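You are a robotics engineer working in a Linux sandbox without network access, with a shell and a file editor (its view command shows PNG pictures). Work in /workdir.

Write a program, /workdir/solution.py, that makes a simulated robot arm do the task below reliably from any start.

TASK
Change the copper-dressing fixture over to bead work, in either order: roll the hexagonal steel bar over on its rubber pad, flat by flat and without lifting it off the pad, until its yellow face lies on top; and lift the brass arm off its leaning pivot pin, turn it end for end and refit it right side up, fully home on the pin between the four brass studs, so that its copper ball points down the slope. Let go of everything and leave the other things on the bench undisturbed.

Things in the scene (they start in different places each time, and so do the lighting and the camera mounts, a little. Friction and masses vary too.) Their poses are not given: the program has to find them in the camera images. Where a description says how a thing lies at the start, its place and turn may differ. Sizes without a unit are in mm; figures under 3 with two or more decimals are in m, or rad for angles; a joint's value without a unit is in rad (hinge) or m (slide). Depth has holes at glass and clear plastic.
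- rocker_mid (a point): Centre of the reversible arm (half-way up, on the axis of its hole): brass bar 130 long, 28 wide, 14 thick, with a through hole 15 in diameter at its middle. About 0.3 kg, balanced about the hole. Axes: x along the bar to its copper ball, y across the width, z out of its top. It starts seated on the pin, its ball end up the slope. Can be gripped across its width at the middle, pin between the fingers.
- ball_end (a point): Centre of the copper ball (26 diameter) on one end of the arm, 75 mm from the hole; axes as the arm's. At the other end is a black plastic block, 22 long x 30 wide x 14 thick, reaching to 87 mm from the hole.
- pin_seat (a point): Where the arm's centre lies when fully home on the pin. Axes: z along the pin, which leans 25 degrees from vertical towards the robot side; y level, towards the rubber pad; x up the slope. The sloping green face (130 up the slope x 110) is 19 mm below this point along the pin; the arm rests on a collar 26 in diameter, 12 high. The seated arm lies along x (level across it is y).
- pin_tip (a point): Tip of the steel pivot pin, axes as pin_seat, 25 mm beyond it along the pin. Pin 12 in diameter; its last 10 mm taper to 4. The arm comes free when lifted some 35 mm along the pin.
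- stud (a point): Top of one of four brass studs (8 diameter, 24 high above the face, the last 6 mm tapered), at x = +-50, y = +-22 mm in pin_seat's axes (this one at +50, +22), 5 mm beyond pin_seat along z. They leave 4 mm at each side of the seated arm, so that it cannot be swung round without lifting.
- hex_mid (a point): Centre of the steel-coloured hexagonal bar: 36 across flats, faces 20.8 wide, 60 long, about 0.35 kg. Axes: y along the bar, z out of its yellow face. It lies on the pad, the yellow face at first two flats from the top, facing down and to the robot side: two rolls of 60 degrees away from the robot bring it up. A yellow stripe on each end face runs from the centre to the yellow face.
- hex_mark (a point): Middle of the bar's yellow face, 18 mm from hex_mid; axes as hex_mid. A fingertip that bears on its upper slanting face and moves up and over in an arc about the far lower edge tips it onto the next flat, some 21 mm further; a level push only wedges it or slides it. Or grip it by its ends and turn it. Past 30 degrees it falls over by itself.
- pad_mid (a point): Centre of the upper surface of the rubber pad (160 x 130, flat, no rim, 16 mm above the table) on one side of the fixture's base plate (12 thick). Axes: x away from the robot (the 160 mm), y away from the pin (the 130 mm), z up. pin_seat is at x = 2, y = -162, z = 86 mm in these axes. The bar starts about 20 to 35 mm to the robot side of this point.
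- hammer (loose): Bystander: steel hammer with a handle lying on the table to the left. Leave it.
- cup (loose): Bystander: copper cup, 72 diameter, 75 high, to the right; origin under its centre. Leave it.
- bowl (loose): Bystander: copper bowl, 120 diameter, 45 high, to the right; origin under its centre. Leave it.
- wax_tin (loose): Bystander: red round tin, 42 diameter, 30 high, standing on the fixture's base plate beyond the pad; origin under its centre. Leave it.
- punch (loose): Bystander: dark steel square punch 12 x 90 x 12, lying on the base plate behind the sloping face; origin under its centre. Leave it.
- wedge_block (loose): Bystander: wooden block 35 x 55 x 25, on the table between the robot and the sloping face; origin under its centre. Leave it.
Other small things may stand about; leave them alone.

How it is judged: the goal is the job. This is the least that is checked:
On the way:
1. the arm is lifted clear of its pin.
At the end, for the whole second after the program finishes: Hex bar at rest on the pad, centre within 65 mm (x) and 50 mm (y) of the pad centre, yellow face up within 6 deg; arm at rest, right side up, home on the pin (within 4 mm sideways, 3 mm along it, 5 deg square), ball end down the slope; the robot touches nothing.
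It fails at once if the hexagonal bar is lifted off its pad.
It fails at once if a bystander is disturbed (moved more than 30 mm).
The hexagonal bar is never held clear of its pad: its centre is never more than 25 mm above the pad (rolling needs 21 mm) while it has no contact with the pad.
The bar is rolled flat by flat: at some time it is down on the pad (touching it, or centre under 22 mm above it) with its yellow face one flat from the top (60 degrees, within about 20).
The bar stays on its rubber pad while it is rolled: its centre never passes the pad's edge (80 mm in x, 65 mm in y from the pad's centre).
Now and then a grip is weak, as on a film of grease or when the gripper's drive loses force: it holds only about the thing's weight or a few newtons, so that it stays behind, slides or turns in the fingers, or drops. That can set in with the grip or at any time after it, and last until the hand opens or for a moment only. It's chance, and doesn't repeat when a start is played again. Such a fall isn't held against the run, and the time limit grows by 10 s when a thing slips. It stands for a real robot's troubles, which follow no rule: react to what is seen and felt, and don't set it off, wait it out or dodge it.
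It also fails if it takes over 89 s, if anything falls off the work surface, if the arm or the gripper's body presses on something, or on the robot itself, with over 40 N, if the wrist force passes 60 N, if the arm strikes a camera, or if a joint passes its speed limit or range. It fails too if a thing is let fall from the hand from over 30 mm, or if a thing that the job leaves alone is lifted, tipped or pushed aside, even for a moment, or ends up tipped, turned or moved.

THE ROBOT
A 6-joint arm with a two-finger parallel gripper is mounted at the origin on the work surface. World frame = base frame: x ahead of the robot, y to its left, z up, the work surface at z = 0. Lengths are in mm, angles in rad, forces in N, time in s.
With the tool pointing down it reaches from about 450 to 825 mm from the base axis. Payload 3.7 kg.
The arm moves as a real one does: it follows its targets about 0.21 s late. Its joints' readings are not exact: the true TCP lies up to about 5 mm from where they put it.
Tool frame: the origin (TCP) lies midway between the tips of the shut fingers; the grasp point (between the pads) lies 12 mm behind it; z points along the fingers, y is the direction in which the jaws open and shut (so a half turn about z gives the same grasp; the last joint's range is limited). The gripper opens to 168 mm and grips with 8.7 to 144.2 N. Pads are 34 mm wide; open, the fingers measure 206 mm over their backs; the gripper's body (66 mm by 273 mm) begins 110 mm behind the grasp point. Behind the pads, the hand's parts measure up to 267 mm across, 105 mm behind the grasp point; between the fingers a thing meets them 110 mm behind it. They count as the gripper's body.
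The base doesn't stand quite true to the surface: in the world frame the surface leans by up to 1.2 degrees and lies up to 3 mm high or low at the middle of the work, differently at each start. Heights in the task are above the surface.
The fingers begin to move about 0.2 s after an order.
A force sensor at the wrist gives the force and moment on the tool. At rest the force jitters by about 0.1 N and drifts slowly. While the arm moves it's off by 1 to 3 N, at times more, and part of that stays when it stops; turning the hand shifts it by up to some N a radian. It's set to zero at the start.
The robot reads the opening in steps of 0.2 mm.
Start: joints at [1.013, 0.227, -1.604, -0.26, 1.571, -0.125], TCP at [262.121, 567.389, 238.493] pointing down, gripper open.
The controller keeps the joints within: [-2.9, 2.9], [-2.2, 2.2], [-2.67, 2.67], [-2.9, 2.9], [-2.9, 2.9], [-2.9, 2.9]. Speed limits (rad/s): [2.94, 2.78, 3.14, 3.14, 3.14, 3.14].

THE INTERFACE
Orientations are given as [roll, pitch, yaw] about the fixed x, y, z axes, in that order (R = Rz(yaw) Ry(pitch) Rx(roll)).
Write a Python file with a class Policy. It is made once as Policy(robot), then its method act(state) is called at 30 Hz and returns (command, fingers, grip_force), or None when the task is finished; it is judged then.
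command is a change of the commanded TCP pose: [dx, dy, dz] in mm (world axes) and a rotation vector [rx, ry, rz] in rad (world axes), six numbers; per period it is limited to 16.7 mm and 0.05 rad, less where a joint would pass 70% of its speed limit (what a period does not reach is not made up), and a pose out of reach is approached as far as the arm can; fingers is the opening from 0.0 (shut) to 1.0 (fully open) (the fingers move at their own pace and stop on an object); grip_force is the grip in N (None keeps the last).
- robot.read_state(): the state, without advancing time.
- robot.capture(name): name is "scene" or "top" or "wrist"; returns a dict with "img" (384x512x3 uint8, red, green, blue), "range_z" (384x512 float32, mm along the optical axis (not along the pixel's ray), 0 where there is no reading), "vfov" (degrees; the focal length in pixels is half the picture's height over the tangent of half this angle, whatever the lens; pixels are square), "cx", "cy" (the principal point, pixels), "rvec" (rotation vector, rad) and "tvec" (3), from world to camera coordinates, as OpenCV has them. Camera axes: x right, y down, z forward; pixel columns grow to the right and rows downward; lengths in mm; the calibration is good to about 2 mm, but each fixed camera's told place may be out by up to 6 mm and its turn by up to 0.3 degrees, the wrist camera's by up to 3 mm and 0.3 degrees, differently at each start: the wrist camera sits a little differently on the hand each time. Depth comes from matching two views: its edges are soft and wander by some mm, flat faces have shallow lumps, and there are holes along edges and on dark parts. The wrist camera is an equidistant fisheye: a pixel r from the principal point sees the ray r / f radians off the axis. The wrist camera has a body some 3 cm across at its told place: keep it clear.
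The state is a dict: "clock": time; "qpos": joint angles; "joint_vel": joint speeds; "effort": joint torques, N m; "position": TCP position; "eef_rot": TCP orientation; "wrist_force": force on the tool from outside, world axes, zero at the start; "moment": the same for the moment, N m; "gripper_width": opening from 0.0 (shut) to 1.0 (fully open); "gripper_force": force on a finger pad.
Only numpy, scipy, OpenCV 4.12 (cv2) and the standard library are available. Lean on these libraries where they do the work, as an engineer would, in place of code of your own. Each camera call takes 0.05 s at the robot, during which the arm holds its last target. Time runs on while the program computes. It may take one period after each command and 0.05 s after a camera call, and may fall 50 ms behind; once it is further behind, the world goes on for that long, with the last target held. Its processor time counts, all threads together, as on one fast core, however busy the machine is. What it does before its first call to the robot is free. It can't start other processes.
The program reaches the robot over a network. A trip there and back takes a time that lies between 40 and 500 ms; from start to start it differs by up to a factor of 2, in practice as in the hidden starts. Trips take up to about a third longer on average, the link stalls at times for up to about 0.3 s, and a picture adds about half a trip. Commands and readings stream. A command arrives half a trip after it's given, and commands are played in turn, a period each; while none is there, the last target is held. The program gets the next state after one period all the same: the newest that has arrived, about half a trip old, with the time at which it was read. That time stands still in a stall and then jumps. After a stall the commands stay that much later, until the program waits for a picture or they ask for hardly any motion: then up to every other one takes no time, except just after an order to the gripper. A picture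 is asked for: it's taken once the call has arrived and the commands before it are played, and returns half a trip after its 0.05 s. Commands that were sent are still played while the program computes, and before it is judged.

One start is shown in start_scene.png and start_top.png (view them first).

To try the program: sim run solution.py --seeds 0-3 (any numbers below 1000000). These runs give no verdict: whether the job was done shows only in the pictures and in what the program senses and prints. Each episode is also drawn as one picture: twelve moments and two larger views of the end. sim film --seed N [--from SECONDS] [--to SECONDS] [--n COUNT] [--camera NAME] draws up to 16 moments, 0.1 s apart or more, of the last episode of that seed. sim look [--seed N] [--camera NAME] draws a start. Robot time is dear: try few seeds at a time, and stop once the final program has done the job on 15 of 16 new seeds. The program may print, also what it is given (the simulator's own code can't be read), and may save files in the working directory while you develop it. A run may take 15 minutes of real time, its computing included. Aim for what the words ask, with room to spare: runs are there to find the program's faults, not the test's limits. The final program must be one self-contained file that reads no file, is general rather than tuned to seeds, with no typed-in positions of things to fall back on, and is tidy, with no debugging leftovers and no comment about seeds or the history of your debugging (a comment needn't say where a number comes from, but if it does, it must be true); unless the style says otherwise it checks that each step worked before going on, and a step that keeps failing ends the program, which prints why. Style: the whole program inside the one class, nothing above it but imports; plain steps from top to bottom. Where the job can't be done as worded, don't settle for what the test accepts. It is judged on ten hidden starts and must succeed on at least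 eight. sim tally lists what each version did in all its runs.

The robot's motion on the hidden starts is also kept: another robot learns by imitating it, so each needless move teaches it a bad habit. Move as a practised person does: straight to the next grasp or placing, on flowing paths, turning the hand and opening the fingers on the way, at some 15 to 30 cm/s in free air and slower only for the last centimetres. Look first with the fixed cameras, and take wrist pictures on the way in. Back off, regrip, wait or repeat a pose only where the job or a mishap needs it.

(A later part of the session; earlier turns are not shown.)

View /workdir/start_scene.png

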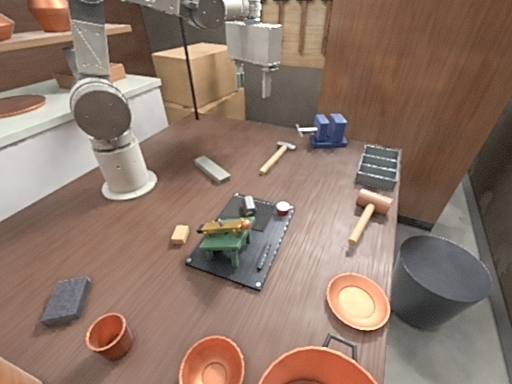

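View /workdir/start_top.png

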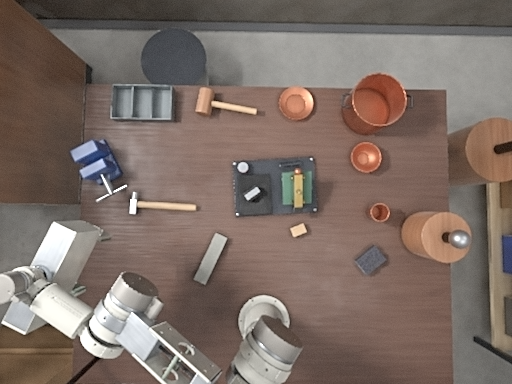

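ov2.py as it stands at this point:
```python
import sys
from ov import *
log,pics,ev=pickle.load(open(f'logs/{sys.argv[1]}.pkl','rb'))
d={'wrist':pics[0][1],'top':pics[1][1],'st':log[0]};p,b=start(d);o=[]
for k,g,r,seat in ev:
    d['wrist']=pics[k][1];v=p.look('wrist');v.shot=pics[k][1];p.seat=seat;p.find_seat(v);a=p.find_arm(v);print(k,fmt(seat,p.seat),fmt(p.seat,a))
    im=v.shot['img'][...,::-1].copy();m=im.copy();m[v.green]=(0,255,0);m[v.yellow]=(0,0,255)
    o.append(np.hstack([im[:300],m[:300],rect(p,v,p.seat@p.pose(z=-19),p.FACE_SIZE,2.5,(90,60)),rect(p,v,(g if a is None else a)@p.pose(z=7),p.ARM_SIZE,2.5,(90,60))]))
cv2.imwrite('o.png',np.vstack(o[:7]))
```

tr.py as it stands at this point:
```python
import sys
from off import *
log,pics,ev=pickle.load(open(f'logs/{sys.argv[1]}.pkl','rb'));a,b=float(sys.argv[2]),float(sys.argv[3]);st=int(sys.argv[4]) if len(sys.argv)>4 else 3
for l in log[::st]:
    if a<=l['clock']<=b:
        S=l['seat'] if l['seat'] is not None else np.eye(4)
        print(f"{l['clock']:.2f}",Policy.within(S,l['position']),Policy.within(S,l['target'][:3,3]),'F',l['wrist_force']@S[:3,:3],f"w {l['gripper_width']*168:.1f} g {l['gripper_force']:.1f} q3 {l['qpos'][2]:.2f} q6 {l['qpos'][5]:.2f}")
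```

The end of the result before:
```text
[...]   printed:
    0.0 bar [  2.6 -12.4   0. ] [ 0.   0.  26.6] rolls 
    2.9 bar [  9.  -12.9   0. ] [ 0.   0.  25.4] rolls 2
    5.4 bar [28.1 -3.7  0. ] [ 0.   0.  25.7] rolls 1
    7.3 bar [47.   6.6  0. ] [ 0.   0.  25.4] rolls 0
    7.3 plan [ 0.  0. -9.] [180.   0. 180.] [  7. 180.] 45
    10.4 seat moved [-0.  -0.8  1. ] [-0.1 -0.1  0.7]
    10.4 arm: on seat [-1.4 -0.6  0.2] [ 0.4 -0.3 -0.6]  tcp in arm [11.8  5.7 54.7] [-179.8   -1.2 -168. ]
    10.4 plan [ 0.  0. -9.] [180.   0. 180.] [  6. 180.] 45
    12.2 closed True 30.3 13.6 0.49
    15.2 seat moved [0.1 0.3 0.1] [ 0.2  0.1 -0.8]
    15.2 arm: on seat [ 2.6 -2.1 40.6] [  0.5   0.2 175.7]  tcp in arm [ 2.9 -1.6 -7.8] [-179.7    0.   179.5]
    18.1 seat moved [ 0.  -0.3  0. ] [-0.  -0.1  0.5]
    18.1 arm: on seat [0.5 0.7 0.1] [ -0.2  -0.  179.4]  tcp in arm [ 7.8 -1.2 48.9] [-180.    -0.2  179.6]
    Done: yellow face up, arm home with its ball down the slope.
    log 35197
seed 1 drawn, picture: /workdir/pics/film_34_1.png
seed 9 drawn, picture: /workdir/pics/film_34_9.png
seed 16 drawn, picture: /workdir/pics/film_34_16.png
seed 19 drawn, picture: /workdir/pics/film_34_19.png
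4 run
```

```bash
cd /workdir; python3 ov2.py 31774; cp o.png w.png; python3 ov2.py 25647; python3 tr.py 31774 9.8 14.5 3;python3 tr.py 25647 9.4 14.5 3
```

View /workdir/w.png

View /workdir/o.png

```text
5 [ 0. -0. -0.] [-0.  0. -0.] [ 3.1 -0.6 -0.7] [-0.   0.1  0.1]
6 [ 0.  -0.  -0.1] [0.  0.1 0. ] [-4.5 -4.8 37.3] [ 1.9 -1.7 85. ]
7 [ 0. -0. -0.] [-0.  0.  0.] [-1.4 -9.5  0.4] [ 0.4  0.3 85.8]
8 [ 0. -0. -0.] [-0.  0.  0.] [-0.4  2.5 36.3] [ -0.4   0.5 174.1]
9 [ 0. -0. -0.] [-0.  0.  0.] [ 1.5 -6.8 -0.4] [  -0.1   -0.3 -178.6]
10 [ 0.   0.  -0.1] [-0.   0.2 -0. ] [-1.7  3.1 39.3] [   0.     0.5 -179.5]
11 [-0. -0.  0.] [ 0. -0. -0.] [-2.5  0.1  0.1] [  -0.1   -0.  -179.9]
5 [-0. -0. -0.] [ 0.1  0.1 -0. ] [-3.7  0.4  0. ] [0.3 0.2 0.1]
6 [ 0.  0. -0.] [0. 0. 0.] [-1.1 -0.6 39.2] [  1.7  -3.8 115.8]
7 [ 0.  0. -0.] [0. 0. 0.] None
8 [-2.1  1.3  0.7] [ 0.1  0.  -0.1] None
9.85 [ 0.4 -0.4 -5.9] [-0.3 -0.6 -6.7] F [-0.3  0.   0.4] w 31.1 g 0.0 q3 -2.20 q6 -0.14
9.94 [ 0.5 -0.5 -5.9] [-0.3 -0.6 -5.8] F [-1.3  0.5  6.2] w 28.0 g 15.0 q3 -2.20 q6 -0.14
10.05 [ 0.5 -0.5 -5.9] [-0.3 -0.6 -1. ] F [-1.9  0.6  9.5] w 28.0 g 15.0 q3 -2.20 q6 -0.14
10.14 [ 0.5 -0.5 -5.9] [-0.3 -0.6  6.6] F [-2.2  0.8 10.4] w 28.0 g 15.0 q3 -2.20 q6 -0.14
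10.25 [ 0.5 -0.5 -5.9] [-0.3 -0.6 14.6] F [-2.2  0.7  9.5] w 28.0 g 15.0 q3 -2.20 q6 -0.14
10.34 [ 0.4 -0.3 -5.3] [-0.3 -0.6 22.6] F [ 6.7 -0.3 -5.9] w 28.0 g 15.0 q3 -2.20 q6 -0.14
10.45 [ 0.4 -0.4 -1.1] [-0.5 -0.6 30.1] F [ 9.3 -0.  -6.4] w 28.0 g 15.0 q3 -2.20 q6 -0.14
10.55 [ 0.4 -0.4  5.6] [-1.5 -0.6 34.3] F [ 7.1 -1.1 -5.3] w 28.0 g 15.0 q3 -2.20 q6 -0.14
10.63 [ 0.4 -0.3 12. ] [-2.8 -0.8 35. ] F [ 6.2 -1.2 -4.9] w 28.0 g 15.0 q3 -2.20 q6 -0.14
10.75 [-1.  -0.  20.8] [-3.2 -1.2 35. ] F [-2.8  0.9 -3.4] w 28.0 g 15.0 q3 -2.20 q6 -0.14
10.84 [-0.9 -1.2 27.5] [-3.  -1.6 35. ] F [-2.8 -1.1 -1.9] w 28.0 g 15.0 q3 -2.20 q6 -0.15
10.95 [ 0.3 -2.7 33.4] [-2.8 -2.  35. ] F [-1.7  0.1  0.2] w 28.0 g 15.0 q3 -2.21 q6 -0.19
11.04 [-1.1 -2.4 35. ] [-2.5 -2.4 35. ] F [-3.  -1.6 -3.4] w 28.0 g 15.0 q3 -2.22 q6 -0.25
11.15 [-2.5 -1.7 35.1] [-2.1 -2.7 35. ] F [-3.2  0.8 -3. ] w 28.0 g 15.0 q3 -2.24 q6 -0.33
11.25 [-2.4 -1.5 35.3] [-1.7 -3.  35. ] F [-2.3  0.7 -2.3] w 28.0 g 15.0 q3 -2.27 q6 -0.41
11.34 [-1.9 -1.6 35.4] [-1.3 -3.2 35. ] F [-1.5  1.5 -5.5] w 28.0 g 15.0 q3 -2.30 q6 -0.49
11.44 [-1.5 -1.7 35.4] [-0.9 -3.3 35. ] F [-2.1  0.8 -4.2] w 28.0 g 15.0 q3 -2.34 q6 -0.58
11.55 [-0.7 -1.9 35.3] [-0.5 -3.4 35. ] F [-1.1  0.5 -3.4] w 28.0 g 15.0 q3 -2.39 q6 -0.69
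11.65 [ 0.3 -1.9 35.3] [-0.2 -3.4 35. ] F [-2.7 -0.4 -3.9] w 28.0 g 15.0 q3 -2.44 q6 -0.80
11.75 [ 1.3 -1.8 35.3] [-0.  -3.4 35. ] F [-1.  -0.4 -2.8] w 28.0 g 15.0 q3 -2.50 q6 -0.91
11.83 [ 1.8 -1.7 35.1] [-0.  -3.5 35. ] F [-0.5 -0.2 -2.8] w 28.0 g 15.0 q3 -2.54 q6 -1.01
12.31 [-0.4 -9.4 35.6] [-0.8 -9.5 35.2] F [-1.1 -0.4 -2.4] w 28.0 g 15.0 q3 -2.65 q6 -1.31
12.40 [ 0.1 -9.2 36.1] [-0.6 -8.2 34.2] F [-1.4 -0.3 -2.5] w 28.0 g 15.0 q3 -2.65 q6 -1.32
12.51 [-0.2 -9.1 35.9] [-0.1 -5.5 32.2] F [-1.4 -0.2 -2.9] w 28.0 g 15.0 q3 -2.65 q6 -1.32
12.59 [ 0.2 -9.  36.1] [ 0.2 -3.6 29.5] F [-1.8 -0.6 -3. ] w 28.0 g 15.0 q3 -2.65 q6 -1.32
12.71 [ 1.9 -8.4 36.2] [ 0.3 -3.3 26.6] F [-0.8 -0.7 -2.9] w 28.0 g 15.0 q3 -2.65 q6 -1.32
12.80 [ 1.1 -6.3 33.7] [ 0.3 -3.3 23.6] F [-1.   0.3 -3.3] w 28.0 g 15.0 q3 -2.65 q6 -1.32
12.91 [-0.5 -4.4 30.8] [ 0.3 -3.3 20.6] F [-2.3  1.  -3.4] w 28.0 g 15.0 q3 -2.65 q6 -1.31
12.99 [ 0.7 -3.7 30.1] [ 0.3 -3.3 17.6] F [-0.6 -0.  -1.9] w 28.0 g 15.0 q3 -2.65 q6 -1.31
13.11 [-1.1 -2.8 26. ] [ 0.3 -3.3 14.3] F [-2.9  0.  -3.4] w 28.0 g 15.0 q3 -2.65 q6 -1.31
13.20 [-2.  -2.7 22.6] [ 0.3 -3.3 10.1] F [-1.4 -0.1 -3.3] w 28.0 g 15.0 q3 -2.65 q6 -1.31
13.31 [-0.7 -2.9 20.2] [ 0.3 -3.3  5.7] F [-1.7 -0.3 -3.5] w 28.0 g 15.0 q3 -2.64 q6 -1.31
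13.38 [ 0.3 -2.7 18.7] [ 0.3 -3.3  1.2] F [-2.  -0.  -2.6] w 28.0 g 15.0 q3 -2.64 q6 -1.32
13.50 [ 1.  -3.7 15.7] [ 0.3 -3.3 -2.8] F [-4.1 -4.8 -1.6] w 28.0 g 15.0 q3 -2.63 q6 -1.32
13.59 [ 0.7 -4.  11.9] [ 0.3 -3.3 -4.7] F [-3.9 -4.2 -1.6] w 28.0 g 15.0 q3 -2.63 q6 -1.32
13.69 [ 0.6 -4.1  7.5] [ 0.3 -3.3 -4.9] F [-4.1 -4.1 -1.4] w 28.0 g 15.0 q3 -2.62 q6 -1.32
13.81 [ 0.5 -4.1  2.3] [ 0.3 -3.3 -4.9] F [-3.4 -4.2 -2. ] w 28.0 g 15.0 q3 -2.61 q6 -1.32
13.91 [ 0.1 -3.9 -1.7] [ 0.3 -3.3 -4.9] F [-3.  -4.6 -2.2] w 28.0 g 15.0 q3 -2.61 q6 -1.32
14.01 [-0.1 -3.8 -3.8] [ 0.3 -3.3 -4.9] F [-4.1 -5.3 -2.2] w 28.0 g 15.0 q3 -2.60 q6 -1.32
14.11 [ 0.1 -3.8 -4.1] [ 0.3 -3.3 -4.9] F [-6.1 -6.6 -1.6] w 28.0 g 15.0 q3 -2.60 q6 -1.32
14.20 [ 0.2 -3.7 -4.1] [ 0.3 -3.3 -4.9] F [-1.2 -0.6 -1.8] w 28.5 g 1.5 q3 -2.60 q6 -1.32
14.30 [ 1.6 -3.  -3.8] [ 0.3 -3.  -4.4] F [ 0.4 -0.1  0.2] w 38.7 g 0.0 q3 -2.60 q6 -1.32
14.41 [ 1.8 -3.  -3.8] [ 0.3 -0.6 -0.2] F [0.2 0.  0.1] w 41.6 g 0.0 q3 -2.60 q6 -1.32
14.50 [ 1.7 -3.  -3.9] [0.3 4.7 9. ] F [0.1 0.1 0. ] w 42.0 g 0.0 q3 -2.60 q6 -1.32
9.44 [-6.1  0.7 -5.6] [-6.8  0.4 -6.5] F [ 0.1  0.1 -0.3] w 32.4 g 0.0 q3 -2.33 q6 0.19
9.55 [-5.9  0.7 -5.5] [-6.8  0.4 -5.6] F [-0.7 -0.3  2.4] w 28.0 g 15.0 q3 -2.33 q6 0.19
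9.66 [-5.9  0.8 -5.6] [-6.8  0.4 -0.9] F [-2.8 -1.7 13.1] w 28.0 g 15.0 q3 -2.33 q6 0.19
9.77 [-5.9  0.7 -5.6] [-6.8  0.4  6.8] F [-2.7 -1.8 13.3] w 28.0 g 15.0 q3 -2.33 q6 0.19
9.87 [-6.   0.7 -5.5] [-6.8  0.4 14.8] F [ 3.2  1.2 -4.9] w 28.0 g 15.0 q3 -2.33 q6 0.19
9.97 [-6.   0.7 -3.3] [-6.8  0.4 22.8] F [ 9.4  3.7 -6.9] w 28.0 g 15.0 q3 -2.33 q6 0.19
10.05 [-6.   0.7  1.2] [-6.6  0.4 30.1] F [ 6.5  2.2 -6.1] w 28.0 g 15.0 q3 -2.33 q6 0.19
10.16 [-5.9  0.7  9.1] [-5.6  0.  33.9] F [ 2.8  0.6 -3.5] w 28.0 g 15.0 q3 -2.33 q6 0.19
10.26 [-6.1  0.7 16.9] [-3.9 -0.5 34.4] F [-0.2 -0.5 -1.6] w 28.0 g 15.0 q3 -2.33 q6 0.19
10.36 [-7.4  0.1 24.3] [-2.9 -1.  34.4] F [-1.9 -0.9 -2.7] w 28.0 g 15.0 q3 -2.33 q6 0.19
10.46 [-5.9 -0.8 30.5] [-2.7 -1.4 34.4] F [-0.6 -1.6 -1.3] w 28.0 g 15.0 q3 -2.33 q6 0.16
10.56 [-3.8 -1.3 33.9] [-2.4 -1.8 34.4] F [-0.7  0.2 -1.5] w 28.0 g 15.0 q3 -2.31 q6 0.11
10.67 [-3.  -1.2 34.9] [-2.2 -2.1 34.4] F [-1.7 -0.1 -1.5] w 28.0 g 15.0 q3 -2.30 q6 0.03
10.75 [-3.5 -1.2 34.7] [-1.9 -2.4 34.4] F [-1.4  0.8 -3.8] w 28.0 g 15.0 q3 -2.29 q6 -0.04
10.83 [-3.6 -1.3 34.6] [-1.5 -2.6 34.4] F [-1.8  1.1 -3.3] w 28.0 g 15.0 q3 -2.29 q6 -0.11
10.96 [-2.  -1.2 35.1] [-1.1 -2.8 34.4] F [-1.  -0.8 -2.6] w 28.0 g 15.0 q3 -2.30 q6 -0.23
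11.06 [-1.7 -1.4 35.1] [-0.7 -3.  34.4] F [-1.7  0.4 -2.1] w 28.0 g 15.0 q3 -2.32 q6 -0.32
11.17 [-1.2 -1.5 35. ] [-0.3 -3.  34.4] F [-1.3 -0.5 -2.5] w 28.0 g 15.0 q3 -2.34 q6 -0.43
11.25 [-0.7 -1.5 35. ] [ 0.1 -3.  34.4] F [-0.   0.6 -1.6] w 28.0 g 15.0 q3 -2.37 q6 -0.52
11.36 [ 0.  -1.4 35.1] [ 0.5 -3.  34.4] F [-1.3  1.7 -2.9] w 28.0 g 15.0 q3 -2.41 q6 -0.63
11.45 [ 0.7 -1.2 35.1] [ 0.9 -2.9 34.4] F [-1.5 -0.4 -2.8] w 28.0 g 15.0 q3 -2.44 q6 -0.74
11.53 [ 1.4 -1.  35.1] [ 1.2 -2.8 34.4] F [-1.4  0.7 -2.5] w 28.0 g 15.0 q3 -2.48 q6 -0.84
11.66 [ 2.4 -0.5 35.1] [ 1.4 -2.7 34.4] F [-1.   0.9 -2.6] w 28.0 g 15.0 q3 -2.53 q6 -1.01
11.75 [ 2.6 -0.2 34.8] [ 1.5 -2.7 34.4] F [-1.2  0.4 -3.6] w 28.0 g 15.0 q3 -2.57 q6 -1.13
11.77 [ 2.6 -0.2 34.7] [ 1.5 -2.7 34.4] F [-1.   0.9 -4. ] w 28.0 g 15.0 q3 -2.58 q6 -1.15
12.35 [ 3.2 -2.1 36.1] [ 1.5 -2.6 34.3] F [-0.9  0.1 -2.4] w 28.0 g 15.0 q3 -2.65 q6 -1.50
12.47 [ 2.5 -2.1 35.5] [ 1.5 -2.2 32.8] F [-1.5  0.2 -3.1] w 28.0 g 15.0 q3 -2.65 q6 -1.51
12.55 [ 2.1 -2.1 35.2] [ 1.6 -1.5 30. ] F [-1.1  0.3 -2.5] w 28.0 g 15.0 q3 -2.65 q6 -1.51
12.68 [ 0.5 -2.5 34. ] [ 1.6 -1.3 26.9] F [-2.2 -0.7 -4. ] w 28.0 g 15.0 q3 -2.65 q6 -1.51
12.76 [ 3.5 -2.7 35.9] [ 1.6 -1.3 23.9] F [-1.3 -1.1 -1.8] w 28.0 g 15.0 q3 -2.65 q6 -1.51
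12.88 [ 5.8 -2.2 35.3] [ 1.6 -1.3 20.9] F [ 0.4 -1.3 -1.8] w 28.0 g 15.0 q3 -2.65 q6 -1.51
12.97 [ 1.8 -1.5 29.1] [ 1.6 -1.3 17.9] F [-2.   0.4 -3.7] w 28.0 g 15.0 q3 -2.65 q6 -1.52
13.07 [ 0.6 -1.9 25.2] [ 1.5 -1.3 17.5] F [-7.3  4.  29.6] w 28.0 g 15.0 q3 -2.64 q6 -1.52
13.18 [ 2.4 -2.2 24. ] [ 0.7 -1.4 21.3] F [-0.2  2.3 26.7] w 28.0 g 15.2 q3 -2.64 q6 -1.52
13.27 [ 4.1 -1.8 22.8] [-0.  -1.5 25.1] F [ 1.3  2.6 28.5] w 28.3 g 15.1 q3 -2.63 q6 -1.52
13.38 [ 4.2 -1.9 20.8] [-0.1 -1.5 25.6] F [ 6.   4.2 21.1] w 29.2 g 15.0 q3 -2.63 q6 -1.52
13.44 [ 3.8 -2.1 20.6] [-0.1 -1.5 25. ] F [ 8.6  3.3 18.2] w 29.2 g 15.0 q3 -2.63 q6 -1.52
13.57 [ 0.5 -1.1 22.1] [ 0.5 -1.6 24.1] F [-2.7 -0.2 -4.3] w 29.2 g 15.0 q3 -2.64 q6 -1.52
13.68 [ 1.7 -0.8 26.2] [ 2.2 -2.  21.9] F [-0.6 -0.1 -1.1] w 29.2 g 15.0 q3 -2.64 q6 -1.52
13.75 [ 1.9 -0.7 26.8] [ 2.8 -2.1 21. ] F [-1.5  0.3 -2.1] w 29.2 g 15.0 q3 -2.64 q6 -1.52
13.87 [ 0.5 -1.2 25.3] [ 2.8 -2.1 21. ] F [-2.   0.5 -2.9] w 29.2 g 15.0 q3 -2.64 q6 -1.52
13.93 [ 0.7 -1.8 24.4] [ 2.8 -2.1 21. ] F [-1.8  0.4 -2.5] w 29.2 g 15.0 q3 -2.64 q6 -1.52
14.06 [ 1.3 -2.6 21.5] [ 2.8 -2.1 21. ] F [-2.1  3.8 10.4] w 29.2 g 15.0 q3 -2.63 q6 -1.52
14.17 [ 2.5 -3.  21.1] [ 2.8 -2.1 21. ] F [-0.8  0.8 10.2] w 29.4 g 5.8 q3 -2.63 q6 -1.52
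14.28 [ 2.1 -2.9 20.6] [ 2.7 -2.  21.4] F [-0.3  0.2 -0.8] w 39.4 g 0.0 q3 -2.63 q6 -1.52
14.37 [ 2.5 -2.7 20.8] [ 1.7 -0.2 25.8] F [-0.2  0.   0. ] w 41.6 g 0.0 q3 -2.63 q6 -1.52
14.47 [ 2.7 -2.5 21. ] [-0.4  3.6 34.9] F [-0.1  0.4 -0.3] w 42.0 g 0.0 q3 -2.63 q6 -1.52
```

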